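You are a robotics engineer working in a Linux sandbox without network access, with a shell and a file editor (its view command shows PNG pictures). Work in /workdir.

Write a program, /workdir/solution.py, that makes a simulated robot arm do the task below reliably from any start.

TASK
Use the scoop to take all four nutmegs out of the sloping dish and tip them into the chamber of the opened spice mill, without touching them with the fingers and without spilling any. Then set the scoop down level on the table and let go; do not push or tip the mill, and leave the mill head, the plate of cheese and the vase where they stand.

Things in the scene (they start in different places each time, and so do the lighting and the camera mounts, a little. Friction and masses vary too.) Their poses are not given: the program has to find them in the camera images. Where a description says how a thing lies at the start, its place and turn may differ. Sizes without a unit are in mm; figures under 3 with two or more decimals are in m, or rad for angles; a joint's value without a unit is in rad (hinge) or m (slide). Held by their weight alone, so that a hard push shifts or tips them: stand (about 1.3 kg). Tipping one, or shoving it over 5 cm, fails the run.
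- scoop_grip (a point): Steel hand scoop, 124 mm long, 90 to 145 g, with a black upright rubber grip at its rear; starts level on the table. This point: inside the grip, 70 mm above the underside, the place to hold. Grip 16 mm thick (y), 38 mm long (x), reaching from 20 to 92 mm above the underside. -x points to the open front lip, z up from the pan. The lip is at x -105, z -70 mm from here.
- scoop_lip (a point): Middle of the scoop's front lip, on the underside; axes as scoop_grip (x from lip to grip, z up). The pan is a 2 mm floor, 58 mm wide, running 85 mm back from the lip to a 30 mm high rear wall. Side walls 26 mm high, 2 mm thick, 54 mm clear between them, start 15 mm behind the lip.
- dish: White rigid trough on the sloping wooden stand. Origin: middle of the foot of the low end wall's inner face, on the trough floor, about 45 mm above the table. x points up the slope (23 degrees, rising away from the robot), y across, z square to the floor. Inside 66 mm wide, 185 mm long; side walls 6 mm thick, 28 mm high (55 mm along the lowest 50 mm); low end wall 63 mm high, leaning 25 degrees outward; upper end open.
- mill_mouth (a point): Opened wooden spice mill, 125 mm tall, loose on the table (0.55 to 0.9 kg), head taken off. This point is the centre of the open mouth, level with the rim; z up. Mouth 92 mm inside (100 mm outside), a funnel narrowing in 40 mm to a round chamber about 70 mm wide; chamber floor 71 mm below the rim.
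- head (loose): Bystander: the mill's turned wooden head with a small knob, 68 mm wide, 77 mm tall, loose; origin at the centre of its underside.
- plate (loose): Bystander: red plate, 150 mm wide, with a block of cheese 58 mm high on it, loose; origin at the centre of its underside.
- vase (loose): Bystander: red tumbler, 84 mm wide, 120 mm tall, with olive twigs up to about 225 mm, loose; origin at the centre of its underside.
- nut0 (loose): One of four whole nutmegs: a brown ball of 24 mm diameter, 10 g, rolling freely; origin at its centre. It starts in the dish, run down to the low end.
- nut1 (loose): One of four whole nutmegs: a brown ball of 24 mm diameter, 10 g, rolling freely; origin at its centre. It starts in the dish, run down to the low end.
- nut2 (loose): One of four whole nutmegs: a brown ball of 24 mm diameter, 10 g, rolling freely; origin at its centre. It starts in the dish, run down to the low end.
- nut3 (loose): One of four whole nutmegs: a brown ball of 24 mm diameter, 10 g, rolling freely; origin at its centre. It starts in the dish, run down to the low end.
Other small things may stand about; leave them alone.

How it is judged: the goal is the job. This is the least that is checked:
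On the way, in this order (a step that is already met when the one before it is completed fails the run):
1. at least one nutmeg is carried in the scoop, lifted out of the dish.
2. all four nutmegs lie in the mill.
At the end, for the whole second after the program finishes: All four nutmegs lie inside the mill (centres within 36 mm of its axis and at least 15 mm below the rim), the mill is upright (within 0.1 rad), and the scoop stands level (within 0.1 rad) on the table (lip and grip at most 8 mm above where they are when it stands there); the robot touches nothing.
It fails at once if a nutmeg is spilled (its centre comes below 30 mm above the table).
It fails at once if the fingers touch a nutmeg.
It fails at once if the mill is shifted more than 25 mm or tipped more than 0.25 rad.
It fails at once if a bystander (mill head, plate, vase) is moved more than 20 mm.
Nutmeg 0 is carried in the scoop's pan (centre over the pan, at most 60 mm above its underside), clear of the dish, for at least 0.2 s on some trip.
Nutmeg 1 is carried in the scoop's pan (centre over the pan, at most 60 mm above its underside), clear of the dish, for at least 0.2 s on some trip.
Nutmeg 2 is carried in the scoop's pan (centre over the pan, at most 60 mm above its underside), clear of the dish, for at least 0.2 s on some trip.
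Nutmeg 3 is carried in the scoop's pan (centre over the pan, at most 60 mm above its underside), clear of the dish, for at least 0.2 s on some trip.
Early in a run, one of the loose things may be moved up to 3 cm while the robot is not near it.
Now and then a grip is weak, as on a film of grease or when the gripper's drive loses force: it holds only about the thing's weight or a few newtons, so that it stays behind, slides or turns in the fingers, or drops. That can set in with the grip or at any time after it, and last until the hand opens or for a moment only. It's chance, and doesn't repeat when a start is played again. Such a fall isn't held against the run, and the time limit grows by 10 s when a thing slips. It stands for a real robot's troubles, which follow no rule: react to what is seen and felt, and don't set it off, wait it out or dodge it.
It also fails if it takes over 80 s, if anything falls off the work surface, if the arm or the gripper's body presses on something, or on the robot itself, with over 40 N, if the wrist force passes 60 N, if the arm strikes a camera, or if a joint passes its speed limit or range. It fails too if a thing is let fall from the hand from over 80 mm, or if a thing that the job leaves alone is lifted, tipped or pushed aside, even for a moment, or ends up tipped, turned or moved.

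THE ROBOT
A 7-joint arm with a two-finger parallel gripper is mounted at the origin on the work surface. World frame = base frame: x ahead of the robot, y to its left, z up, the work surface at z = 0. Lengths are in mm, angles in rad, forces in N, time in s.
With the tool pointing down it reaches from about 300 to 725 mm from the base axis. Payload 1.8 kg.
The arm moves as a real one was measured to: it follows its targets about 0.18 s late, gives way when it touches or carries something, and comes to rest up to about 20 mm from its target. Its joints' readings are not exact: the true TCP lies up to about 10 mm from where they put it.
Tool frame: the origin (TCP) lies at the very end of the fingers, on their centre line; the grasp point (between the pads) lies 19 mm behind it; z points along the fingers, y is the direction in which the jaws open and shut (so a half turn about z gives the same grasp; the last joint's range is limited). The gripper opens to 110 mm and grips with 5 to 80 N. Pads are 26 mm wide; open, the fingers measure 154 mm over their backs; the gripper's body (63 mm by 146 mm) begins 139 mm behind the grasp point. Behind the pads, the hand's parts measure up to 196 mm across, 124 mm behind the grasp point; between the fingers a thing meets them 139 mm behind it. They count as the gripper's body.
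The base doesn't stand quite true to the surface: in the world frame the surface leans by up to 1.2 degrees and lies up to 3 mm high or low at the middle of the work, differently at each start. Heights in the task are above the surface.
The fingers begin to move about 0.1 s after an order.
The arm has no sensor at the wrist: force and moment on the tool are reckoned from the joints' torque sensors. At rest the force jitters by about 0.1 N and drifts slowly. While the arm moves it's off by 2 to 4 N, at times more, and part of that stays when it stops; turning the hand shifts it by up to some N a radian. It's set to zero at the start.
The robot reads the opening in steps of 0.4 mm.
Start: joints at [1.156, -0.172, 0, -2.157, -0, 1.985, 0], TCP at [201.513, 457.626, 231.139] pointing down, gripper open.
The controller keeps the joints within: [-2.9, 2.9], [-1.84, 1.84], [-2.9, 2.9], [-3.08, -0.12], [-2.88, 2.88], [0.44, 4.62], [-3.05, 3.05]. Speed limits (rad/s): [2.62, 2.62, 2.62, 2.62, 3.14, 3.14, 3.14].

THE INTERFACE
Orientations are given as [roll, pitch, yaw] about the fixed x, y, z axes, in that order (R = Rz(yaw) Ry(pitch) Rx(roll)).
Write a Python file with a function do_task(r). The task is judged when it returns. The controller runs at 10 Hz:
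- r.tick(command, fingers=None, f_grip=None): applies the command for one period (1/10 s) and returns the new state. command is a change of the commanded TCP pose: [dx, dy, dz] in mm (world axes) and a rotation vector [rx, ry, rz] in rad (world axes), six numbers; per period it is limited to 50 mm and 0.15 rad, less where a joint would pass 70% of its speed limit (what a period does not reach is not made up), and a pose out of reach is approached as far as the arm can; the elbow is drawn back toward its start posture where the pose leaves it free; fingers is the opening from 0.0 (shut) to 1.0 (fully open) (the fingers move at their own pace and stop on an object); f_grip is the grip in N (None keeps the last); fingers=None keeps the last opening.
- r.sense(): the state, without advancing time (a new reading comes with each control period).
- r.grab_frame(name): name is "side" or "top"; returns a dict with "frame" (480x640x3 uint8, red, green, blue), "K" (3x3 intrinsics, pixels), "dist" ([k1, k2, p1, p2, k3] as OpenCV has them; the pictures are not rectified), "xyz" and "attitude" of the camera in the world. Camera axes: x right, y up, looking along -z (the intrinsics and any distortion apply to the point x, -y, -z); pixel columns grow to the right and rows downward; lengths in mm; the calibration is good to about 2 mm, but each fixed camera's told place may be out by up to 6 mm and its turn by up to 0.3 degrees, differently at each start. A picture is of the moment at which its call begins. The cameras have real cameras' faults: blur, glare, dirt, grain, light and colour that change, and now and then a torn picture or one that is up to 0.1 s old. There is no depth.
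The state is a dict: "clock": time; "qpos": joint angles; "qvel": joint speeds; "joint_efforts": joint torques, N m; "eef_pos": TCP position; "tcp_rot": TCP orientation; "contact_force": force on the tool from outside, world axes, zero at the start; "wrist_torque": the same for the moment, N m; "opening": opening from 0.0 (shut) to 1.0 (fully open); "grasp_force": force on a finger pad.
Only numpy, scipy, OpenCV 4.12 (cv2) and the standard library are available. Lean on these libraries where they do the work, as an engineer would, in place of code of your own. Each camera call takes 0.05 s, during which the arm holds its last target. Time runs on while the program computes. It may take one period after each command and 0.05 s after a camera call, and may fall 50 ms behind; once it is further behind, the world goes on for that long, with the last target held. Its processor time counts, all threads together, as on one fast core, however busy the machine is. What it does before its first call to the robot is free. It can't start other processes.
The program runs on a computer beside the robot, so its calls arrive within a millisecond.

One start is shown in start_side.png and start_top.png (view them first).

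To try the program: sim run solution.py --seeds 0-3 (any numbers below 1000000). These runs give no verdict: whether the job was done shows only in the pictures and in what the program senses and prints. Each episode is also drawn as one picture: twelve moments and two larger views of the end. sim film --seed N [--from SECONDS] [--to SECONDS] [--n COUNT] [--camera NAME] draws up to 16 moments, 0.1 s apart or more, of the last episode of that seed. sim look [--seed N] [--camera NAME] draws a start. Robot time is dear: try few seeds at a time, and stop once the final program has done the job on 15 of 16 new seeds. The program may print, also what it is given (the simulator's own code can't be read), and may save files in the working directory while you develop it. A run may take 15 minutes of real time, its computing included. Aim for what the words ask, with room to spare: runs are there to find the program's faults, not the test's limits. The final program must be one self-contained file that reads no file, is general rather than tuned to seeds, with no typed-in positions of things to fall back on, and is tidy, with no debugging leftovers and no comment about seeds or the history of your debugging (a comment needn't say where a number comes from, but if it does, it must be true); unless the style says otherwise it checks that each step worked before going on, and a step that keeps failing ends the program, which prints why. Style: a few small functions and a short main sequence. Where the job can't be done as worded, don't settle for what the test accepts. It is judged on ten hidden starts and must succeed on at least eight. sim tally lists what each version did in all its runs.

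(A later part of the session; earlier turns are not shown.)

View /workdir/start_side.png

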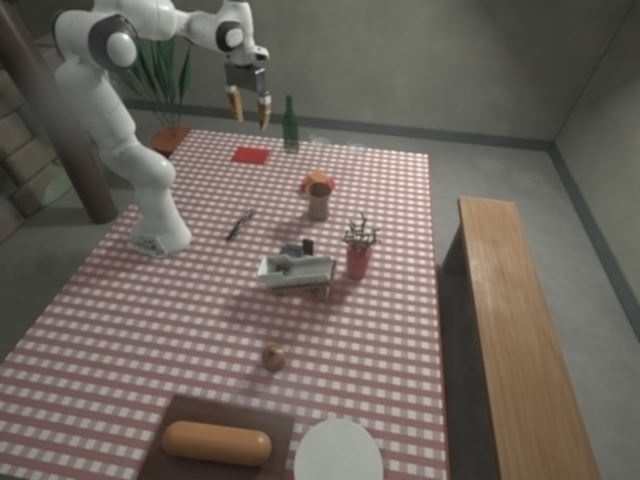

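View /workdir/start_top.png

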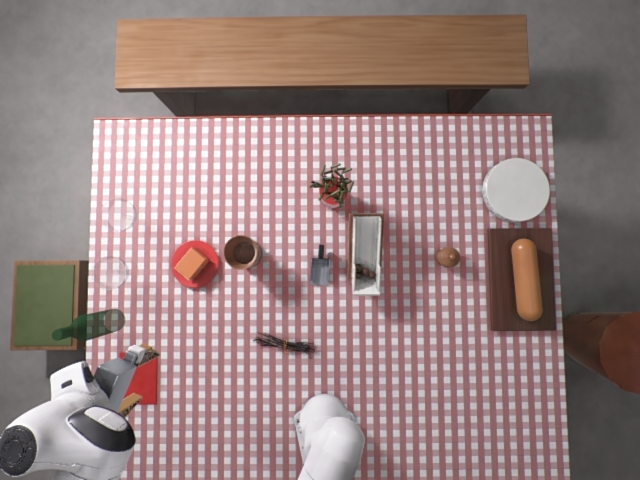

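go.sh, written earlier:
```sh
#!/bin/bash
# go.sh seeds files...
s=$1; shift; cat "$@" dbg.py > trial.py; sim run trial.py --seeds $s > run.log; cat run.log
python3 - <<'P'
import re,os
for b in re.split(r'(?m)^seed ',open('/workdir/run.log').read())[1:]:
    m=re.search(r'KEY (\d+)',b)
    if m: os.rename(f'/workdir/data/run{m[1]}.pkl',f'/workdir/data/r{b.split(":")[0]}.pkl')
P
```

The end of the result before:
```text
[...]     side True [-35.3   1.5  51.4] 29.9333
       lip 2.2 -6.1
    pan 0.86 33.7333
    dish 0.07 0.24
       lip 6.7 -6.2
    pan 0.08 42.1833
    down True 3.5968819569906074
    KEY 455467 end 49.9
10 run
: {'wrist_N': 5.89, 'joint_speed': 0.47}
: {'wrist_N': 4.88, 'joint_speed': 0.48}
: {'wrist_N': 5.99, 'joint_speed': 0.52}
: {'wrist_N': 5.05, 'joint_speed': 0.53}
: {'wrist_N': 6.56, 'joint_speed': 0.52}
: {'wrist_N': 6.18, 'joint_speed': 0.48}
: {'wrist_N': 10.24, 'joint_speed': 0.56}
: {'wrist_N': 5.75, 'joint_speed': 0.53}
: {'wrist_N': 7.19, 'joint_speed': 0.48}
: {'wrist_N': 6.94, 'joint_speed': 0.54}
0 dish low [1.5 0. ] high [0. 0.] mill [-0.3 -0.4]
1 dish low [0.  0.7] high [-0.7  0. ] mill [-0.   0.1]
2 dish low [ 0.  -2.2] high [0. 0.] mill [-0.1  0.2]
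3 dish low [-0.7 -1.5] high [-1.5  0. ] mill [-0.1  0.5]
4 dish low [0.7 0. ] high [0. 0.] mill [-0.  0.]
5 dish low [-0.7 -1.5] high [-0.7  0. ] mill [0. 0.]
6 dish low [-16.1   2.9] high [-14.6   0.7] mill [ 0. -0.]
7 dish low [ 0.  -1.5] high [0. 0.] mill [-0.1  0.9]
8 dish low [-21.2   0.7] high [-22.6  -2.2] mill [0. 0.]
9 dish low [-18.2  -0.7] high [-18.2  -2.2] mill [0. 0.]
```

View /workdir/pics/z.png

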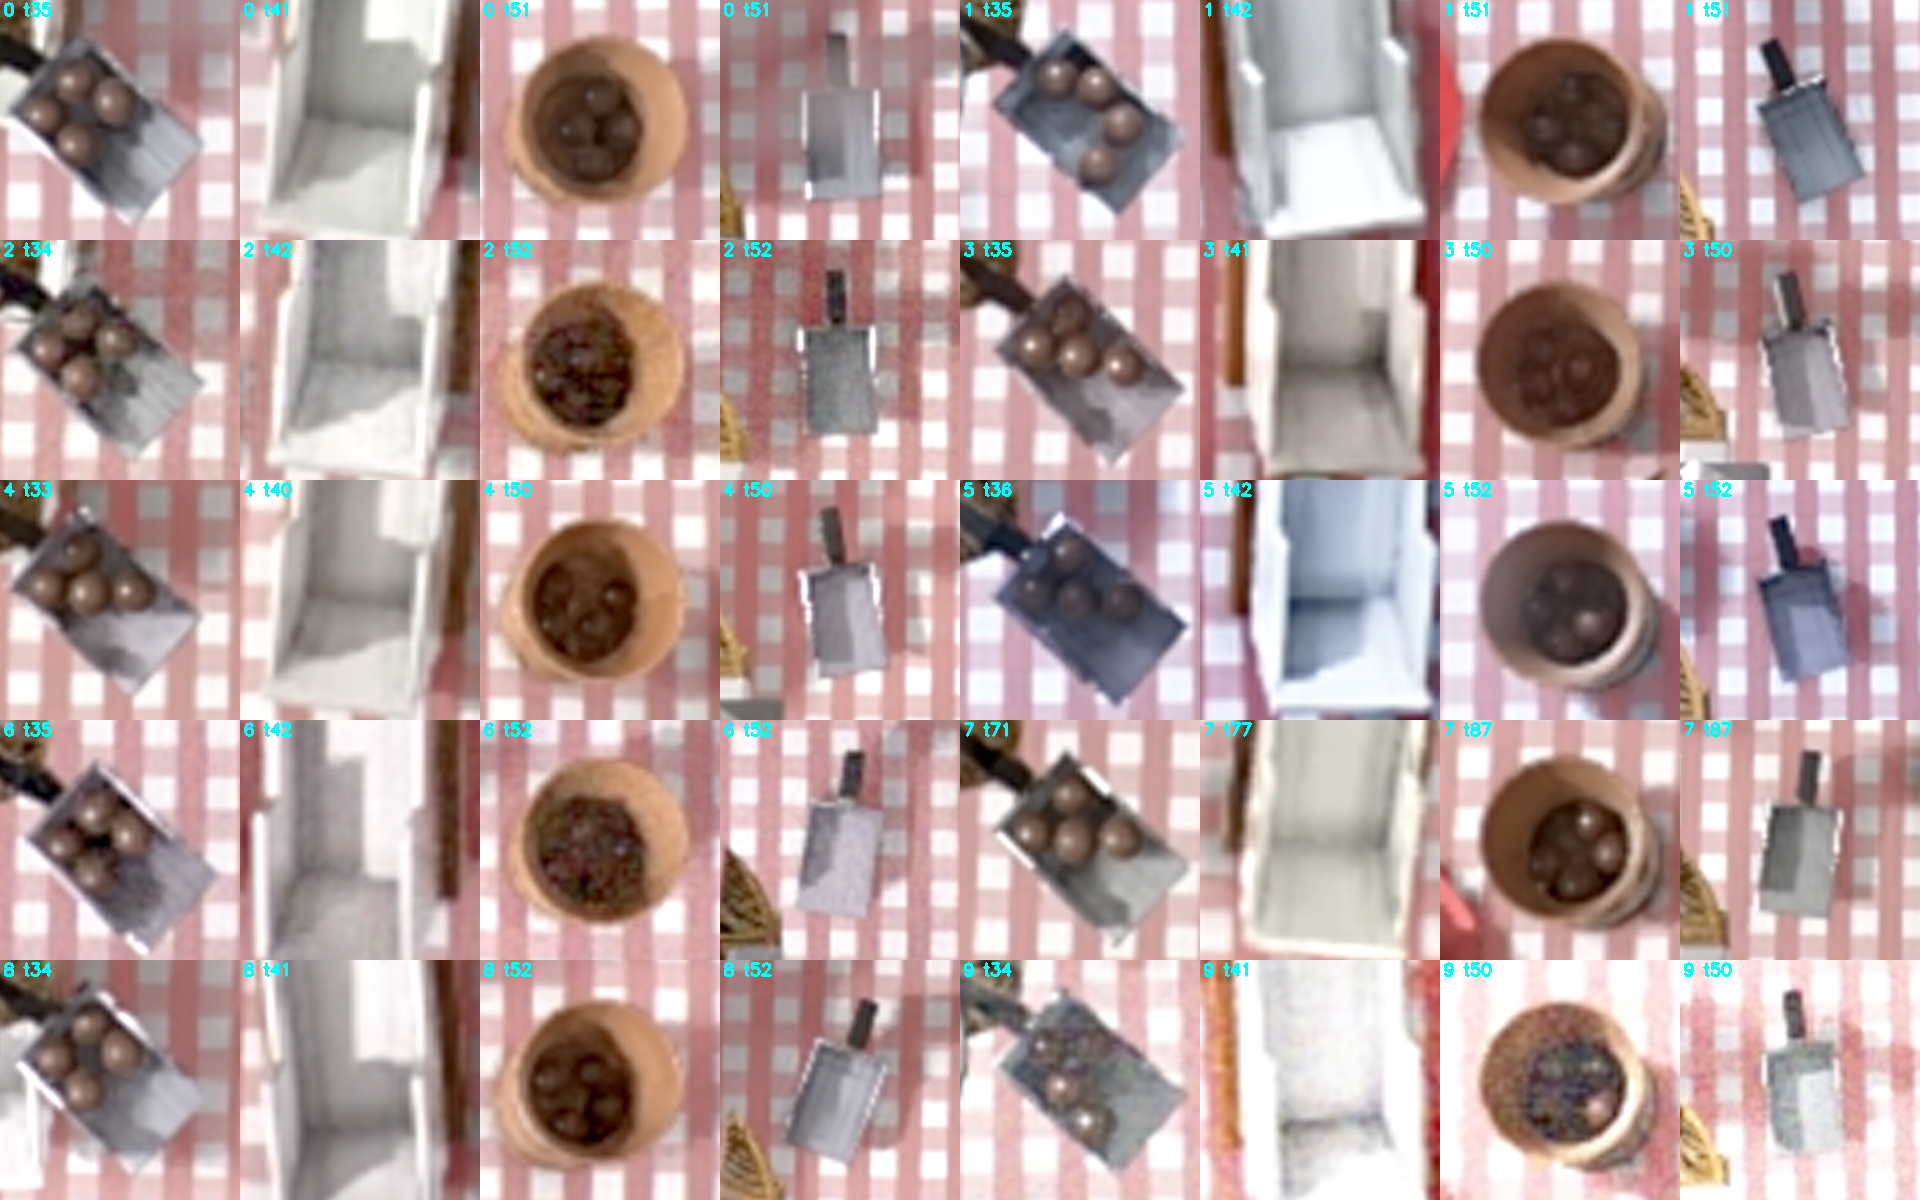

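```bash
cd /workdir && cat -n solution.py | sed -n 1,330p
```

```bash
cd /workdir && cat -n solution.py | sed -n 330,700p; cat dbg.py go.sh tr.py chk.py
```

```text
     1	"""Scoop the nutmegs out of the sloping dish, tip them into the mill and set the scoop down.
     2	
     3	Things are found by fitting drawings of them to the pictures. The arm is tied to the top camera by
     4	looking at its own fingers, and the lip is led along the dish by touch. Poses are 4x4 matrices in mm;
     5	the arm is steered by the pose of the scoop's lip, also while the hand is still empty.
     6	"""
     7	from itertools import product
     8	
     9	import cv2
    10	import numpy as np
    11	from scipy.optimize import minimize
    12	from scipy.spatial.transform import Rotation as Rot
    13	
    14	cv2.setNumThreads(1)
    15	
    16	
    17	class Failed(Exception):
    18	    """A step did not work."""
    19	
    20	
    21	class Slipping(Failed):
    22	    """The grip gives way while the scoop is in the dish."""
    23	
    24	
    25	# ---------------------------------------------------------------- geometry
    26	
    27	def pose(xyz=(0, 0, 0), yaw=0.0, pitch=0.0):
    28	    """A positive pitch raises the frame's x axis, so it lowers the scoop's lip."""
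    29	    c, s, cp, sp = np.cos(yaw), np.sin(yaw), np.cos(pitch), np.sin(pitch)
    30	    return np.array([[c * cp, -s, -c * sp, xyz[0]], [s * cp, c, -s * sp, xyz[1]], [sp, 0, cp, xyz[2]], [0, 0, 0, 1]])
    31	
    32	
    33	def apply(T, points):
    34	    return np.asarray(points, float) @ T[:3, :3].T + T[:3, 3]
    35	
    36	
    37	def yaw_of(T):
    38	    return np.arctan2(T[1, 0], T[0, 0])
    39	
    40	
    41	def difference(A, B):
    42	    """Shift and rotation vector, in world axes, that lead from B to A."""
    43	    return np.r_[A[:3, 3] - B[:3, 3], Rot.from_matrix(A[:3, :3] @ B[:3, :3].T).as_rotvec()]
    44	
    45	
    46	def moved(T, change):
    47	    T = T.copy()
    48	    T[:3, 3] += change[:3]
    49	    T[:3, :3] = Rot.from_rotvec(change[3:]).as_matrix() @ T[:3, :3]
    50	    return T
    51	
    52	
    53	def prism(a, b):
    54	    """Faces between two outlines; a runs anticlockwise as seen from outside."""
    55	    return [a, b[::-1]] + [[a[i], a[i - 1], b[i - 1], b[i]] for i in range(len(a))]
    56	
    57	
    58	def slab(outline, y0, y1):
    59	    return prism(*([(x, y, z) for x, z in outline] for y in (y0, y1)))
    60	
    61	
    62	def box(x0, x1, y0, y1, z0, z1):
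    63	    return slab([(x0, z0), (x1, z0), (x1, z1), (x0, z1)], y0, y1)
    64	
    65	
    66	def disc(radius, z):
    67	    return [(radius * np.cos(a), radius * np.sin(a), z) for a in np.arange(24) * np.pi / 12]
    68	
    69	
    70	def finger(side, base, tip):
    71	    """A length of finger closed on the grip; base and tip are (y of its back, z) in the tool frame."""
    72	    outline = [(8, base[1]), base, tip, (8, tip[1])][::side]
    73	    return prism(*([(x, side * y, z) for y, z in outline] for x in (13, -13)))
    74	
    75	
    76	# Models are lists of (colour, faces), back to front. Colours are log brightness, redness and
    77	# yellowness against the cloth, and only serve the first search.
    78	WOOD, DARK_WOOD, WHITE = (-.4, .1, .3), (-.9, .1, .3), (.1, -.3, 0)
    79	STEEL, BLACK, BROWN = (-.4, -.3, 0), (-1.2, -.2, 0), (-1, 0, .1)
    80	SIDE_WALL = [(-6, -6), (185, -6), (185, 28), (50, 28), (50, 55), (-33, 55)]
    81	DISH = [(WOOD, box(-10, 195, -48, 48, -18, -6)), (WHITE, box(0, 185, -33, 33, -6, 0)),
    82	        (WHITE, slab([(-6, -3), (0, 0), (-29.4, 63), (-35, 60.5)], -39, 39)),
    83	        (BROWN, [[(2, -33, 12), (32, -33, 12), (32, 33, 12), (2, 33, 12)]]),
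    84	        (WHITE, slab(SIDE_WALL, 33, 39)), (WHITE, slab(SIDE_WALL, -39, -33))]
    85	PAN = [(STEEL, box(0, 45, -29, 29, 0, 2)), (STEEL, box(45, 85, -29, 29, 0, 2)), (STEEL, box(85, 87, -29, 29, 0, 30)),
    86	       (STEEL, box(15, 85, 27, 29, 0, 26)), (STEEL, box(15, 85, -29, -27, 0, 26))]
    87	GRIP = [(BLACK, box(86, 124, -8, 8, 20, 92))]
    88	MILL = [(WOOD, [disc(42, -125), disc(42, -80), disc(50, 0), disc(46, 0)]), (DARK_WOOD, [disc(33, -45)])]
    89	FINGERS = [(WOOD, finger(side, *length)) for side in (-1, 1) for length in (((34, -48), (11, 0)), ((49, -115), (34, -48)))]
    90	HAND = FINGERS + [(STEEL, box(-13, 13, -49, 49, -158, -115)), (STEEL, box(-25, 25, -50, 50, -220, -158))]
    91	
    92	SLOPE, END_WALL = np.radians(23), np.radians(25)
    93	THINGS = {"dish": (DISH, 45, SLOPE), "scoop": (PAN + GRIP, 0, 0), "mill": (MILL, 125, 0)}  # model, height, pitch
    94	PADS = pose((105, 0, 78))  # where the pads hold the scoop; high, to keep the fingers clear of a mill beside it
    95	GRASP = np.linalg.inv(PADS @ pose((0, 0, -19)) @ np.diag([1, -1, -1, 1]))  # the lip in the tool frame
    96	GRIP_FORCE, JAW = 70, 110
    97	CARRY_HEIGHT, CARRY_PITCH, SCOOP_PITCH = 210, -.21, SLOPE + .07
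    98	POUR_YAW = 2.0  # keeps the grip within reach and on the robot's side of the mill
    99	SHOW = pose((380, 70, 200), .8, CARRY_PITCH)  # the top camera sees into the pan here, the side camera sees its flank
   100	EARLY = 7  # s; the scoop is last looked at no sooner, as things may be moved early in a run
   101	DOWN = np.array([0, 0, -1.0])
   102	
   103	
   104	# ---------------------------------------------------------------- pictures
   105	
   106	class View:
   107	    """A camera's geometry and its picture as log brightness, redness and yellowness."""
   108	
   109	    def __init__(self, r, name, shift=0.0):
   110	        shots = [r.grab_frame(name) for _ in range(3)]
   111	        self.K, self.dist, self.eye = shots[0]["K"], shots[0]["dist"], np.array(shots[0]["xyz"], float) + shift
   112	        self.R = Rot.from_euler("xyz", shots[0]["attitude"]).as_matrix() * [1, -1, -1]
   113	        mix = np.float32([[.2, 0, 0], [1, -1, 0], [0, 1, -1]])
   114	        a, b, c = (cv2.transform(cv2.log(s["frame"].astype(np.float32) + 10), mix) for s in shots)
   115	        a, b, c = (cv2.subtract(f, cv2.mean(f)) for f in (a, b, c))
   116	        self.image = np.maximum(np.minimum(a, b), np.minimum(np.maximum(a, b), c))  # median: drops a torn picture
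   117	
   118	    def project(self, points):
   119	        p = (np.asarray(points, float) - self.eye) @ self.R
   120	        return cv2.projectPoints(p.reshape(-1, 3), np.zeros(3), np.zeros(3), self.K, self.dist)[0].reshape(*p.shape[:-1], 2)
   121	
   122	    def on_plane(self, pixel, z):
   123	        ray = self.R @ np.r_[cv2.undistortPoints(np.float64([[pixel]]), self.K, self.dist)[0, 0], 1]
   124	        return self.eye + ray * (z - self.eye[2]) / ray[2]
   125	
   126	    def cloth(self, centre):
   127	        """The checked cloth around centre as if nothing stood on it, from its row and column medians."""
   128	        cells = np.float32(list(product(range(0, 241, 40), repeat=2)))
   129	        H = cv2.findHomography(cells, self.project(np.c_[centre[:2] + 2 * cells - 240, np.zeros(len(cells))]))[0]
   130	        flat = cv2.warpPerspective(self.image, H, (240, 240), flags=cv2.INTER_LINEAR | cv2.WARP_INVERSE_MAP)
   131	        flat -= cv2.blur(flat, (55, 55))
   132	        plain = np.median(flat[::3], 0)[None] + np.median(flat[:, ::3], 1)[:, None]
   133	        return cv2.warpPerspective(plain, H, self.image.shape[1::-1], borderMode=cv2.BORDER_REPLICATE)
   134	
   135	
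   136	def facing(model, T, view):
   137	    """Colours and corners of the faces that a model at T turns to the camera."""
   138	    eye = apply(np.linalg.inv(T), view.eye)
   139	    faces = [(colour, np.array(face, float)) for colour, part in model for face in part]
   140	    return zip(*[(colour, f) for colour, f in faces if np.cross(f[1] - f[0], f[2] - f[1]) @ (eye - f[0]) > 0])
   141	
   142	
   143	class Patch:
   144	    """An enlarged cut of a view around a model near pose T, which scores poses of that model.
   145	
   146	    With a hand pose given, the pixels that the hand covers are left out.
   147	    """
   148	    ZOOM = 3
   149	
   150	    def __init__(self, view, backgrounds, model, T, margin=9, hand=None):
   151	        self.view = view
   152	        self.colours, self.faces = facing(model, T, view)
   153	        pixels = view.project(apply(T, np.vstack(self.faces)))
   154	        self.corner = np.floor(pixels.min(0)) - margin
   155	        size = (np.ceil(pixels.max(0)) + margin - self.corner).astype(int) * self.ZOOM
   156	        M = np.c_[np.eye(2), -self.corner] * self.ZOOM
   157	        seen, *behind = (cv2.warpAffine(image, M, tuple(size), borderMode=cv2.BORDER_REPLICATE).reshape(-1, 3)
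   158	                         for image in (view.image, *backgrounds))
   159	        self.shape, self.seen = size[::-1], seen.T.astype(float, order="C")
   160	        self.free = np.ones(len(seen), bool)
   161	        if hand is not None:
   162	            self.free = self.labels(hand, list(facing(HAND, hand, view))[1]).ravel() == 0
   163	        inside = self.labels(T).ravel()[self.free] > 0
   164	        change = [(seen - b)[self.free] for b in behind]
   165	        change = np.min([((c - np.median(c[~inside][::7], 0)) ** 2).sum(1) for c in change], 0)
   166	        self.scale, self.area = 4 * np.quantile(change[::7], 1 - inside.mean() / 2) + 1e-4, max(inside.sum(), 1)
   167	        self.foreign = np.zeros(len(seen))
   168	        self.foreign[self.free] = change / (change + self.scale)
   169	
   170	    def labels(self, T, faces=None):
   171	        faces = faces or self.faces
   172	        pixels = (self.view.project(apply(T, np.vstack(faces))) - self.corner) * self.ZOOM * 16
   173	        pixels, image, start = pixels.round().astype(np.int32), np.zeros(self.shape, np.uint8), 0
   174	        for label, face in enumerate(faces, 1):
   175	            cv2.fillPoly(image, [pixels[start:start + len(face)]], label, cv2.LINE_8, 4)
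   176	            start += len(face)
   177	        return image
   178	
   179	    def score(self, T):
   180	        """How much better evenly coloured faces at T explain their pixels than the background does."""
   181	        labels = self.labels(T).ravel()
   182	        inside = np.flatnonzero((labels > 0) & self.free)
   183	        labels = labels[inside].astype(np.intp)
   184	        counts = np.maximum(np.bincount(labels, minlength=1), 1)
   185	        misfit = sum((v - (np.bincount(labels, v, 1) / counts)[labels]) ** 2 for v in self.seen.take(inside, 1))
   186	        return (self.foreign[inside] - misfit / (misfit + self.scale)).sum() / self.area
   187	
   188	
   189	def refine(patches, place, steps, starts, spread=np.inf):
   190	    """The parameters at which the pose place(parameters) fits best, and the score.
   191	
   192	    The search goes on from the best of starts; parameters beyond their spread are held unlikely.
   193	    """
   194	    def cost(p):
   195	        return .002 * np.sum((p * steps / spread) ** 2) - np.mean([patch.score(place(p * steps)) for patch in patches])
   196	
   197	    n, start = len(steps), min(np.array(list(starts)) / steps, key=cost)
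   198	    options = dict(initial_simplex=start + np.vstack([np.zeros(n), np.eye(n)]), xatol=.06, fatol=1, maxfev=35 * n)
   199	    best = minimize(cost, start, method="Nelder-Mead", options=options)
   200	    return best.x * steps, -best.fun
   201	
   202	
   203	def search(view, name, turn=.8):
   204	    """Rough pose of a thing within the arm's reach and yawed by up to turn, by template matching."""
   205	    model, z, pitch = THINGS[name]
   206	    low, high = np.sort(view.project([(250, -480, 0), (800, 480, 0)]), 0).astype(int)
   207	    area = cv2.GaussianBlur(view.image[low[1]:high[1], low[0]:high[0]], (0, 0), 1.5) * np.float32([2, 1, 1])
   208	    area -= cv2.blur(area, (101, 101))
   209	    found = []
   210	    for yaw in np.arange(-turn, turn + .01, .13):
   211	        T = pose((500, 0, z), yaw, pitch)
   212	        patch = Patch(view, [view.image], model, T, 5)
   213	        drawing = np.float32([(0, 0, 0), *patch.colours])[patch.labels(T)[::patch.ZOOM, ::patch.ZOOM]]
   214	        drawing = cv2.GaussianBlur(drawing, (0, 0), 1.5) * np.float32([.4, 1, 1])
   215	        _, match, _, at = cv2.minMaxLoc(cv2.matchTemplate(area, drawing, cv2.TM_CCOEFF_NORMED))
   216	        found.append((match, yaw, view.on_plane(view.project(T[:3, 3]) - patch.corner + low + at, z)))
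   217	    match, yaw, xyz = max(found, key=lambda f: f[0])
   218	    if match < .4:
   219	        raise Failed(f"the {name} is not to be seen")
   220	    return pose(xyz, yaw, pitch)
   221	
   222	
   223	def locate(view, name, T, reach=8, hand=None, scenes=()):
   224	    """Pose of a thing that stands within about reach of pose T."""
   225	    model, _, pitch = THINGS[name]
   226	    cloth = view.cloth(T[:3, 3])
   227	    for shifts, steps in ((np.arange(-reach, reach + 1, 8), [4, 4, .06]), ([0], [2, 2, .02])):
   228	        def place(p, T=T):
   229	            return T @ pose(pitch=-pitch) @ pose((p[0], p[1], 0), p[2], pitch)
   230	
   231	        patch = Patch(view, [cloth, *scenes], model, T, 8 + max(shifts) // 3, hand)
   232	        p, score = refine([patch], place, steps, product(shifts, shifts, [0]), [50, 50, .3])
   233	        T = place(p)
   234	    print("locate", name, T[:3, 3].round(1), round(yaw_of(T), 3), round(score, 3))
   235	    if score < .05:
   236	        raise Failed(f"the {name} is not where it was seen")
   237	    return T
   238	
   239	
   240	def misplacement(view, background, model, T, axes, hand=None):
   241	    """Shift along two world axes from where a model is believed to be to where the view shows it."""
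   242	    axes = np.eye(3)[list(axes)]
   243	    patch = Patch(view, [background, view.cloth(T[:3, 3])], model, T, 14, hand)
   244	    p, score = refine([patch], lambda p: pose(p @ axes) @ T, [3, 3], product(range(-18, 19, 6), repeat=2), 10)
   245	    print("misplaced", p.round(1), round(score, 3))
   246	    if score < .03 or abs(p).max() > 28:
   247	        raise Failed("the hand or the scoop is not to be seen where the arm holds it")
   248	    return p @ axes
   249	
   250	
   251	def brownness(view, T, xs, half_width, plain_xs):
   252	    """How much redder the reddest nutmeg-sized spot over a trough's floor is than a plain stretch of it."""
   253	    redness = cv2.GaussianBlur(view.image[..., 1], (0, 0), 1.5)
   254	
   255	    def sample(xs, z):
   256	        points = list(product(range(*xs, 3), range(-half_width, half_width + 1, 3), [z]))
   257	        u, v = view.project(apply(T, points)).round().astype(int).T
   258	        return redness[v, u]
   259	
   260	    return sample(xs, 16).max() - np.quantile(sample(plain_xs, 2), .3)
   261	
   262	
   263	# ---------------------------------------------------------------- arm
   264	
   265	class Arm:
   266	    """Leads the lip along goal poses, trimming away the error that the arm's friction and sag leave."""
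   267	
   268	    def __init__(self, r):
   269	        self.r, self.state = r, r.sense()
   270	        self.tool = GRASP          # lip in the tool frame
   271	        self.offset = np.zeros(3)  # from where the joints put the TCP to where the top camera sees it
   272	        self.trim, self.tare, self.holding = np.zeros(6), np.zeros(3), False
   273	        self.command = self.tcp()
   274	        self.goals = [self.lip()] * 3  # the arm runs about two periods behind the newest
   275	
   276	    @property
   277	    def goal(self):
   278	        return self.goals[-1]
   279	
   280	    def tcp(self):
   281	        state = self.r.sense()
   282	        return moved(pose(self.offset), np.r_[state["eef_pos"], Rot.from_euler("xyz", state["tcp_rot"]).as_rotvec()])
   283	
   284	    def lip(self):
   285	        return self.tcp() @ self.tool
   286	
   287	    def force(self):
   288	        return self.state["contact_force"] - self.tare
   289	
   290	    def grip_is_weak(self):
   291	        return self.state["grasp_force"] < GRIP_FORCE / 3
   292	
   293	    def correct(self, shift=(0, 0, 0), tool=None):
   294	        """Take on a better offset or lip pose in the hand, without moving."""
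   295	        tool = self.tool if tool is None else tool
   296	        self.goals = [pose(shift) @ goal @ np.linalg.inv(self.tool) @ tool for goal in self.goals]
   297	        self.command, self.offset, self.tool = pose(shift) @ self.command, self.offset + shift, tool
   298	
   299	    def step(self, goal, soft=(), **hand):
   300	        """One period toward goal; the error along the soft directions is not trimmed."""
   301	        error = difference(self.goals[0], self.lip())
   302	        for direction in soft:
   303	            error[:3] -= direction * (error[:3] @ direction)
   304	        limit = np.repeat([4, .015], 3)
   305	        error = np.clip(error, -limit, limit)
   306	        self.trim = np.clip(self.trim + .27 * error, -4 * limit, 4 * limit)
   307	        command = moved(goal, self.trim + .8 * error) @ np.linalg.inv(self.tool)
   308	        self.state = self.r.tick(difference(command, self.command), **hand)
   309	        self.command, self.goals = command, self.goals[1:] + [goal]
   310	        if self.holding and self.state["opening"] * JAW < 8:
   311	            self.holding = False
   312	            raise Failed("the scoop has left the fingers")
   313	
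   314	    def wait(self, seconds, **hand):
   315	        for _ in range(round(seconds * 10)):
   316	            self.step(self.goal, **hand)
   317	
   318	    def move(self, goal, speed=220, turn=.85, settle=0.0, knock=15):
   319	        """Smooth straight move at the given mean speeds (mm/s, rad/s); stops if the force changes by knock."""
   320	        start, change, force = self.goal, difference(goal, self.goal), self.force()
   321	        n = int(10 * max(np.linalg.norm(change[:3]) / speed, np.linalg.norm(change[3:]) / turn)) + 3
   322	        for u in np.minimum(np.arange(1, n + 1 + round(10 * settle)) / n, 1):
   323	            self.step(moved(start, change * u * u * (3 - 2 * u)))
   324	            if np.linalg.norm(self.force() - force) > knock:
   325	                raise Failed("the hand ran into something")
   326	
   327	    def rise(self, height=CARRY_HEIGHT):
   328	        """Go straight up from wherever the lip is."""
   329	        self.absorb(*np.eye(3))
   330	        self.move(pose((0, 0, max(0, height - self.goal[2, 3]))) @ self.goal, 160, knock=np.inf)
```

```text
   330	        self.move(pose((0, 0, max(0, height - self.goal[2, 3]))) @ self.goal, 160, knock=np.inf)
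   331	
   332	    def absorb(self, *directions):
   333	        """Bring the goal to the lip along directions that were soft, keeping the command as it is."""
   334	        gap = sum(d * ((self.lip() - self.goal)[:3, 3] @ d) for d in directions)
   335	        self.goals = [pose(gap) @ self.goal] * 3
   336	        self.trim[:3] -= gap
   337	
   338	    def where(self, frame):
   339	        return apply(np.linalg.inv(frame), self.lip()[:3, 3])
   340	
   341	    def zero_force(self):
   342	        forces = []
   343	        for _ in range(3):
   344	            self.step(self.goal)
   345	            forces.append(self.state["contact_force"])
   346	        self.tare = np.mean(forces, 0)
   347	
   348	    def press(self, pushes, change=np.zeros(6), speed=25):
   349	        """One period that moves the goal by change, seeks each (direction, force) and yields to side loads."""
   350	        if self.holding and self.grip_is_weak():
   351	            raise Slipping("the grip has lost its force")
   352	        force, side = self.force(), self.goal[:3, 1]
   353	        shift = sum(d * np.clip(.45 * (f + force @ d), -3, speed / 10) for d, f in pushes)
   354	        if all(abs(d @ side) < .5 for d, _ in pushes):
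   355	            shift = shift + side * .3 * (force @ side - np.clip(force @ side, -2, 2))
   356	        self.step(moved(self.goal, change + np.r_[shift, 0, 0, 0]), [d for d, _ in pushes])
   357	
   358	    def touch(self, direction, force, distance, keep=(), speed=25):
   359	        """Advance until the lip stands against the given force; False if it goes the whole distance."""
   360	        way = [self.lip()[:3, 3] @ direction]
   361	        while way[-1] - way[0] < distance and len(way) < 20 + distance:
   362	            self.press([(direction, force + 2.5), *keep], speed=speed)
   363	            way.append(self.lip()[:3, 3] @ direction)
   364	            stalled = len(way) > 3 and way[-1] - way[-3] < .8
   365	            if len(way) > 3 and -self.force() @ direction > (force if stalled else force + 1.5):
   366	                return True
   367	        return way[-1] - way[0] < distance
   368	
   369	
   370	# ---------------------------------------------------------------- the job
   371	
   372	class Job:
   373	    """The steps of the job, and what is known about the scene."""
   374	
   375	    def __init__(self, r):
   376	        self.r, self.arm = r, Arm(r)
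   377	        top = View(r, "top")
   378	        self.top_scene, self.side_scene = top.image, View(r, "side").image
   379	        self.dish = locate(top, "dish", search(top, "dish"))
   380	        self.scoop, self.mill = search(top, "scoop"), search(top, "mill", 0)
   381	        self.home, self.parking, self.opening = self.arm.goal, None, 1.0
   382	        self.nutmeg_brown = self.brown_in_dish(top)
   383	        self.dish_empty = self.scooped = False
   384	
   385	    def brown_in_dish(self, top):
   386	        return brownness(top, self.dish, (-12, 40), 21, (70, 150))
   387	
   388	    def look_at_hand(self):
   389	        """Tie the arm to the top camera where it now stands; the hand must be tilted to show the fingers."""
   390	        top = View(self.r, "top")
   391	        grip = [(colour, [apply(GRASP, f) for f in part]) for colour, part in GRIP if self.arm.holding]
   392	        self.arm.correct(misplacement(top, self.top_scene, grip + FINGERS, self.arm.tcp(), (0, 1)))
   393	        return top
   394	
   395	    def search_scoop(self):
   396	        """Get the arm out of the picture and find the scoop, on the table or lying in the dish."""
   397	        self.arm.move(self.home, 300)
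   398	        top = View(self.r, "top")
   399	        self.scoop = search(top, "scoop", np.pi)
   400	        x, y, _ = apply(np.linalg.inv(self.dish), top.on_plane(top.project(apply(self.scoop, (60, 0, 0))), 100))
   401	        if 0 < x < 185 and abs(y) < 33:
   402	            self.scoop = self.dish @ pose((32, 0, 0))
   403	
   404	    def look_at_scoop(self):
   405	        """Fix the scoop's pose from close by, with the fingers in the same picture."""
   406	        arm, (x, y, z) = self.arm, apply(self.scoop, PADS[:3, 3])
   407	        arm.wait(.1, fingers=16 / JAW)
   408	        arm.move(pose((max(x - 115, 385), y + 100, z + 75), 0, .55), settle=.3)
   409	        arm.wait(EARLY - arm.state["clock"])
   410	        scenes = [self.top_scene] if z > 100 else []
   411	        top = self.look_at_hand()
   412	        self.scoop = locate(top, "scoop", self.scoop, 32, arm.tcp(), scenes)
   413	        return top
   414	
   415	    def pick_up(self):
   416	        arm = self.arm
   417	        self.look_at_scoop()
   418	        # Beside the mill, the finger on its side goes down the middle of the gap between rim and grip.
   419	        away = (self.scoop @ PADS - self.mill)[:3, 3] * [1, 1, 0]
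   420	        slack = np.linalg.norm(away) - 90
   421	        away, near = away / np.linalg.norm(away), np.clip(slack / 2, 5, 27)
   422	        far = max(near, 15)
   423	        self.opening, grasp = (16 + near + far) / JAW, pose(away * (far - near) / 2) @ self.scoop
   424	        print("slack", slack)
   425	        arm.wait(.1, fingers=self.opening)
   426	        arm.move(grasp @ pose((0, 0, 100)))
   427	        arm.move(grasp @ pose((0, 0, 52)), settle=.4)
   428	        arm.move(grasp, 55, settle=.3, knock=6)
   429	        arm.wait(.7, fingers=0, f_grip=GRIP_FORCE)
   430	        if not 10 < arm.state["opening"] * JAW < 20 or arm.grip_is_weak():
   431	            raise Failed("the fingers did not close firmly on the grip")
   432	        if self.parking is None:
   433	            self.parking = pose(away * max(0, 45 - slack)) @ self.scoop
   434	        arm.holding = True
   435	        arm.move(pose((0, 0, 150)) @ grasp)
   436	
   437	    def inspect(self):
   438	        """Show the scoop to the cameras: is it still held as gripped, and is there a nutmeg in it?"""
   439	        arm = self.arm
   440	        arm.correct(tool=GRASP)
   441	        arm.move(SHOW, settle=.2)
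   442	        side, top, hand = View(self.r, "side"), View(self.r, "top"), arm.tcp()
   443	        side.eye -= misplacement(side, self.side_scene, HAND, hand, (0, 2))
   444	
   445	        def place(p):
   446	            return hand @ GRASP @ PADS @ pose((p[0], 0, p[1]), 0, p[2]) @ np.linalg.inv(PADS)
   447	
   448	        patch = Patch(side, [self.side_scene, side.cloth(SHOW[:3, 3])], PAN + GRIP, hand @ GRASP, 20, hand)
   449	        slip, score = refine([patch], place, [3, 3, .05], product((-12, 0, 12), range(-24, 9, 8), np.arange(-.45, 1, .15)), [6, 12, .3])
   450	        print("hold", slip.round(2), round(score, 3), arm.state["grasp_force"])
   451	        x, _, z = (np.linalg.inv(hand @ GRASP) @ place(slip))[:3, 3]
   452	        print("   lip", round(x, 1), round(z, 1))
   453	        firm = abs(x) < 14 and abs(z) < 18 and abs(slip[2]) < .28 and not arm.grip_is_weak()
   454	        if not firm:
   455	            arm.correct(tool=np.linalg.inv(hand) @ place(slip))
   456	        scooped, self.scooped = self.scooped, False
   457	        if slip[2] > .35:
   458	            return False, False
   459	        arm.correct(misplacement(top, self.top_scene, PAN + GRIP, arm.lip(), (0, 1), hand))
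   460	        brown = brownness(top, arm.lip(), (45, 80), 15, (6, 30))
   461	        print("pan", round(brown / self.nutmeg_brown, 2), arm.state["clock"])
   462	        return firm, scooped or brown > .45 * self.nutmeg_brown
   463	
   464	    def enter_dish(self):
   465	        """Lower the lip onto the dish's floor above the nutmegs; if it lands on a side wall, try a little aside."""
   466	        arm, dish = self.arm, self.dish
   467	        arm.move(pose(np.r_[apply(dish, (-20, 0, 0))[:2], 165], yaw_of(dish), SCOOP_PITCH), settle=.3)
   468	        self.mill = locate(self.look_at_hand(), "mill", self.mill, 32)
   469	        for aside in np.sign(dish[1, 3]) * np.array([1, 6, -4, 11, -9]):
   470	            arm.move(pose(apply(dish, (66, aside, 44)), yaw_of(dish), SCOOP_PITCH), 130, settle=.3)
   471	            arm.zero_force()
   472	            ok = arm.touch(-dish[:3, 2], 3, 60)
   473	            print("floor", ok, arm.where(dish).round(1), arm.state["clock"])
   474	            if not ok:
   475	                raise Slipping("the lip finds no floor")
   476	            if arm.where(dish)[2] < 17:
   477	                return
   478	            arm.absorb(dish[:3, 2])
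   479	        raise Failed("the scoop does not go into the dish")
   480	
   481	    def push_under(self):
   482	        """Slide the lip down the floor, under the nutmegs, to the end wall."""
   483	        arm, (along, _, up) = self.arm, self.dish[:3, :3].T
   484	        for force in (4, 6, 7.5, 9):
   485	            ok = arm.touch(-along, force, arm.where(self.dish)[0] + 18, [(-up, 2.5)], 30)
   486	            print("end", ok, arm.where(self.dish).round(1), arm.state["clock"])
   487	            if not ok:
   488	                raise Slipping("the lip finds no end wall")
   489	            if arm.where(self.dish)[0] < 14:
   490	                return
   491	            if force > 4:
   492	                arm.touch(along, 6, 12, [(-up, 2.5)], 50)
   493	        raise Failed("the lip does not get under the nutmegs")
   494	
   495	    def lift_out(self):
   496	        """Slide the lip up the end wall while the pan tips back, so that the nutmegs roll into it."""
   497	        arm, (along, across, up) = self.arm, self.dish[:3, :3].T
   498	        wall = up * np.cos(END_WALL) - along * np.sin(END_WALL)
   499	        into = -up * np.sin(END_WALL) - along * np.cos(END_WALL)
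   500	        for _ in range(4):
   501	            arm.press([(-along, 2), (-up, .5)])
   502	        arm.absorb(wall)
   503	        # The tilt comes late, which keeps the pan's heel off the floor.
   504	        for tilt in np.diff(np.linspace(0, 1, 27) ** 1.3) * (SCOOP_PITCH + .08):
   505	            arm.press([(into, 2)], np.r_[wall * 58 / 26, across * tilt])
   506	        for _ in range(3):
   507	            arm.press([(into, 1)])
   508	        print("top", arm.where(self.dish).round(1), arm.state["clock"])
   509	        # A nutmeg can sit on a corner of the lip; the dish's side walls nudge it into the pan.
   510	        walls = []
   511	        for side, turn in ((-across, .04), (across, -.08)):
   512	            arm.press([(side, 4.5), (into, .5)], np.r_[0, 0, 0, 0, 0, turn])
   513	            ok = arm.touch(side, 2, 14, [(into, .5)])
   514	            walls.append(arm.lip()[:3, 3])
   515	            print("side", ok, arm.where(self.dish).round(1), arm.state["clock"])
   516	        arm.absorb(across, into)
   517	        middle, yaw = np.mean(walls, 0), yaw_of(self.dish)
   518	        arm.move(pose(middle - 3 * into, yaw, -.12))
   519	        arm.move(pose(middle + [0, 0, 45], yaw, CARRY_PITCH), 80)
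   520	        arm.move(pose(np.r_[middle[:2], CARRY_HEIGHT], yaw, CARRY_PITCH), 160)
   521	        self.scooped = True
   522	
   523	    def pour(self):
   524	        arm, spout = self.arm, pose(self.mill[:3, 3], POUR_YAW) @ pose((18, 0, 0))
   525	        arm.move(spout @ pose((0, 0, 65), 0, CARRY_PITCH), 170)
   526	        arm.move(spout @ pose((0, 0, 29), 0, -.1), settle=.3)
   527	        arm.move(spout @ pose((0, 0, 18), 0, .42), turn=.28, settle=.3)
   528	        arm.move(spout @ pose((0, 0, 75), 0, .15))
   529	
   530	    def look_at_dish(self):
   531	        """From the mill's side of the table, where the arm does not hide it."""
   532	        self.arm.move(pose((430, 1.3 * self.mill[1, 3], CARRY_HEIGHT), 1.5))
   533	        top = View(self.r, "top")
   534	        brown = self.brown_in_dish(top)
   535	        print("dish", round(brown / self.nutmeg_brown, 2), round(self.nutmeg_brown, 2))
   536	        self.dish_empty = brown < .4 * self.nutmeg_brown
   537	        if not self.dish_empty:
   538	            self.dish = locate(top, "dish", self.dish)
   539	
   540	    def put_down(self):
   541	        """Set the scoop down where it stood. One that hangs lip down is let turn flat in a loosened grip."""
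   542	        arm, sag = self.arm, (np.linalg.inv(GRASP) @ self.arm.tool)[2, 3]
   543	        arm.correct(tool=GRASP)
   544	        arm.move(pose((0, 0, 170)) @ self.parking)
   545	        arm.move(pose((0, 0, 15 - min(sag, 0))) @ self.parking, settle=.2)
   546	        arm.zero_force()
   547	        arm.holding = False
   548	        landed = arm.touch(DOWN, 2.5, 40, speed=15)
   549	        if sag < -18:
   550	            arm.wait(.2, f_grip=5)
   551	            arm.touch(DOWN, 4, arm.lip()[2, 3])
   552	        print("down", landed, arm.lip()[2, 3])
   553	        if not landed:
   554	            raise Failed("the scoop did not meet the table")
   555	        self.let_go()
   556	        self.scoop = self.parking
   557	
   558	    def let_go(self):
   559	        self.arm.holding = False
   560	        self.arm.wait(.5, fingers=min(self.opening, 50 / JAW), f_grip=GRIP_FORCE)
   561	        self.arm.rise(160)
   562	
   563	    def recover(self, why):
   564	        """Get clear after a failed step and look again at what may have changed."""
   565	        if self.arm.holding and not isinstance(why, Slipping):
   566	            self.arm.rise()
   567	            self.look_at_dish()
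   568	        else:
   569	            self.let_go()
   570	            self.search_scoop()
   571	
   572	
   573	def next_step(job):
   574	    """Do what the state of things calls for; True once the job is done."""
   575	    if not job.arm.holding:
   576	        job.pick_up()
   577	    firm, loaded = job.inspect()
   578	    if loaded:
   579	        job.pour()
   580	        job.look_at_dish()
   581	    elif job.dish_empty:
   582	        job.put_down()
   583	        job.look_at_scoop()
   584	        return True
   585	    elif firm:
   586	        job.enter_dish()
   587	        job.push_under()
   588	        job.lift_out()
   589	    else:
   590	        print("The scoop has shifted in the fingers; gripping it anew.")
   591	        job.put_down()
   592	    return False
   593	
   594	
   595	def do_task(r):
   596	    try:
   597	        job, failures = Job(r), 0
   598	        for _ in range(10):
   599	            try:
   600	                if next_step(job):
   601	                    return
   602	            except Failed as why:
   603	                failures += 1
   604	                if failures > 3:
   605	                    raise
   606	                print("Trying again:", why)
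   607	                job.recover(why)
   608	        print("Stopped: the job makes no headway")
   609	    except Failed as why:
   610	        print("Stopped:", why)

import pickle as _p
class Rec:
    def __init__(s,r): s.r=r; s.log=[]; s.shots=[]; s.key=None
    def sense(s): return s.r.sense()
    def tick(s,c,**k):
        st=s.r.tick(c,**k); return st
    def grab_frame(s,n):
        f=s.r.grab_frame(n); s.shots.append((n,s.r.sense(),f))
        if s.key is None and n=='top': s.key='%d'%abs(f['xyz'][0]*1000)
        return f
FITS=[]
_vi=View.__init__
def _vinit(s,r,*a,**k):
    _vi(s,r,*a,**k); s.idx=len(REC.shots)-1
View.__init__=_vinit
_refine=refine
def refine(patches,place,*a,**k):
    p,sc=_refine(patches,place,*a,**k)
    for q in patches: FITS.append(dict(idx=q.view.idx,corner=q.corner,labels=q.labels(place(p)),score=sc,T=place(p),p=p,eye=q.view.eye,t=REC.sense()['clock']))
    return p,sc
_step=Arm.step
def _s(a,*x,**k):
    try: _step(a,*x,**k)
    finally: REC.log.append(dict(st=a.state,lip=a.lip(),goal=a.goal,trim=a.trim,F=a.force(),dish=getattr(JOB[0],'dish',None) if JOB else None))
Arm.step=_s
JOB=[]
_ji=Job.__init__
def _j(s,r): JOB.append(s); _ji(s,r)
Job.__init__=_j
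_do=do_task
def do_task(r):
    global REC
    REC=Rec(r)
    try: _do(REC)
    finally:
        print('KEY',REC.key,'end',round(r.sense()['clock'],1))
        _p.dump(dict(log=REC.log,shots=REC.shots,fits=FITS),open(f'/workdir/data/run{REC.key}.pkl','wb'))
#!/bin/bash
# go.sh seeds files...
s=$1; shift; cat "$@" dbg.py > trial.py; sim run trial.py --seeds $s > run.log; cat run.log
python3 - <<'P'
import re,os
for b in re.split(r'(?m)^seed ',open('/workdir/run.log').read())[1:]:
    m=re.search(r'KEY (\d+)',b)
    if m: os.rename(f'/workdir/data/run{m[1]}.pkl',f'/workdir/data/r{b.split(":")[0]}.pkl')
P
import pickle,sys,numpy as np
np.set_printoptions(precision=1,suppress=True,linewidth=200,formatter={'float':lambda x:'%6.1f'%x})
d=pickle.load(open(f'data/r{sys.argv[1]}.pkl','rb'))
for l in d['log'][::int(sys.argv[4]) if len(sys.argv)>4 else 1]:
    if float(sys.argv[2])<=l['st']['clock']<=float(sys.argv[3]):
        D=np.linalg.inv(l['dish']); L=D@l['lip']; G=D@l['goal']
        print('%.1f'%l['st']['clock'],L[:3,3],'p%5.1f y%4.1f r%4.1f'%(np.degrees(np.arcsin(l['lip'][2,0])),np.degrees(L[1,0]),np.degrees(l['lip'][2,1])),'g',G[:3,3]-L[:3,3],'F',D[:3,:3]@l['F'],'M',D[:3,:3]@l['st']['wrist_torque']*100,'%.1f %.0f'%(l['st']['opening']*110,l['st']['grasp_force']))
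from off import *
import io,contextlib
ims=[]
for s in sys.argv[1:]:
    d=load(s);F=d['fits'];D=d['log'][0]['dish']
    tops=[i for i in range(2,len(d['shots']),3) if d['shots'][i][0]=='top']
    v0=view(d,2);first=d['shots'][2][2]['frame']
    def crop(i,c,n=40,f=6):
        v=view(d,i);c=(v.project(c)-n/2).round()
        im=cv2.warpAffine(d['shots'][i][2]['frame'][...,::-1].copy(),np.c_[np.eye(2)*f,-c*f],(n*f,n*f),flags=cv2.INTER_CUBIC).astype(np.float32)
        im=np.clip((im-im.min())/(np.percentile(im,97)-im.min()),0,1)**.75*255;im=im.astype(np.uint8);cv2.putText(im,f"{s} t{d['shots'][i][1]['clock']:.0f}",(3,15),0,.55,(255,255,0),2);return im
    def shift(i,p,n):
        c=v0.project(p).round().astype(int);g=lambda v:cv2.resize(v.image[c[1]-n-8:c[1]+n+8,c[0]-n-8:c[0]+n+8],None,fx=4,fy=4,interpolation=cv2.INTER_CUBIC)
        a,b=g(v0)[32:-32,32:-32],g(view(d,i));at=cv2.minMaxLoc(cv2.matchTemplate(b,a,cv2.TM_CCOEFF_NORMED))[3];return (32-np.array(at[::-1]))*.73
    vant=[i for i in tops if abs(tcp(d,i)[0,0])<.2]
    show=[i for i in tops if .6<abs(tcp(d,i)[0,0])<.75 and i<(vant[0] if vant else 1e9)]
    mills=[f['T'] for f in F if abs(f['T'][2,3]-125)<.01]
    if not vant: continue
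    with contextlib.redirect_stdout(io.StringIO()): M=locate(view(d,tops[-1]),'mill',mills[-1])
    print(s,'dish low',shift(vant[-1],apply(D,(-22,0,52)),15),'high',shift(vant[-1],apply(D,(175,0,14)),17),'mill',(M-mills[-1])[:2,3])
    ims+=[crop(show[-1],apply(SHOW,(45,0,0)),48,5),crop(vant[-1],apply(D,(10,0,20))),crop(tops[-1],mills[-1][:3,3],48,5),crop(tops[-1],apply(F[-1]['T'],(60,0,20)),60,4)]
sheet(ims,8)
```

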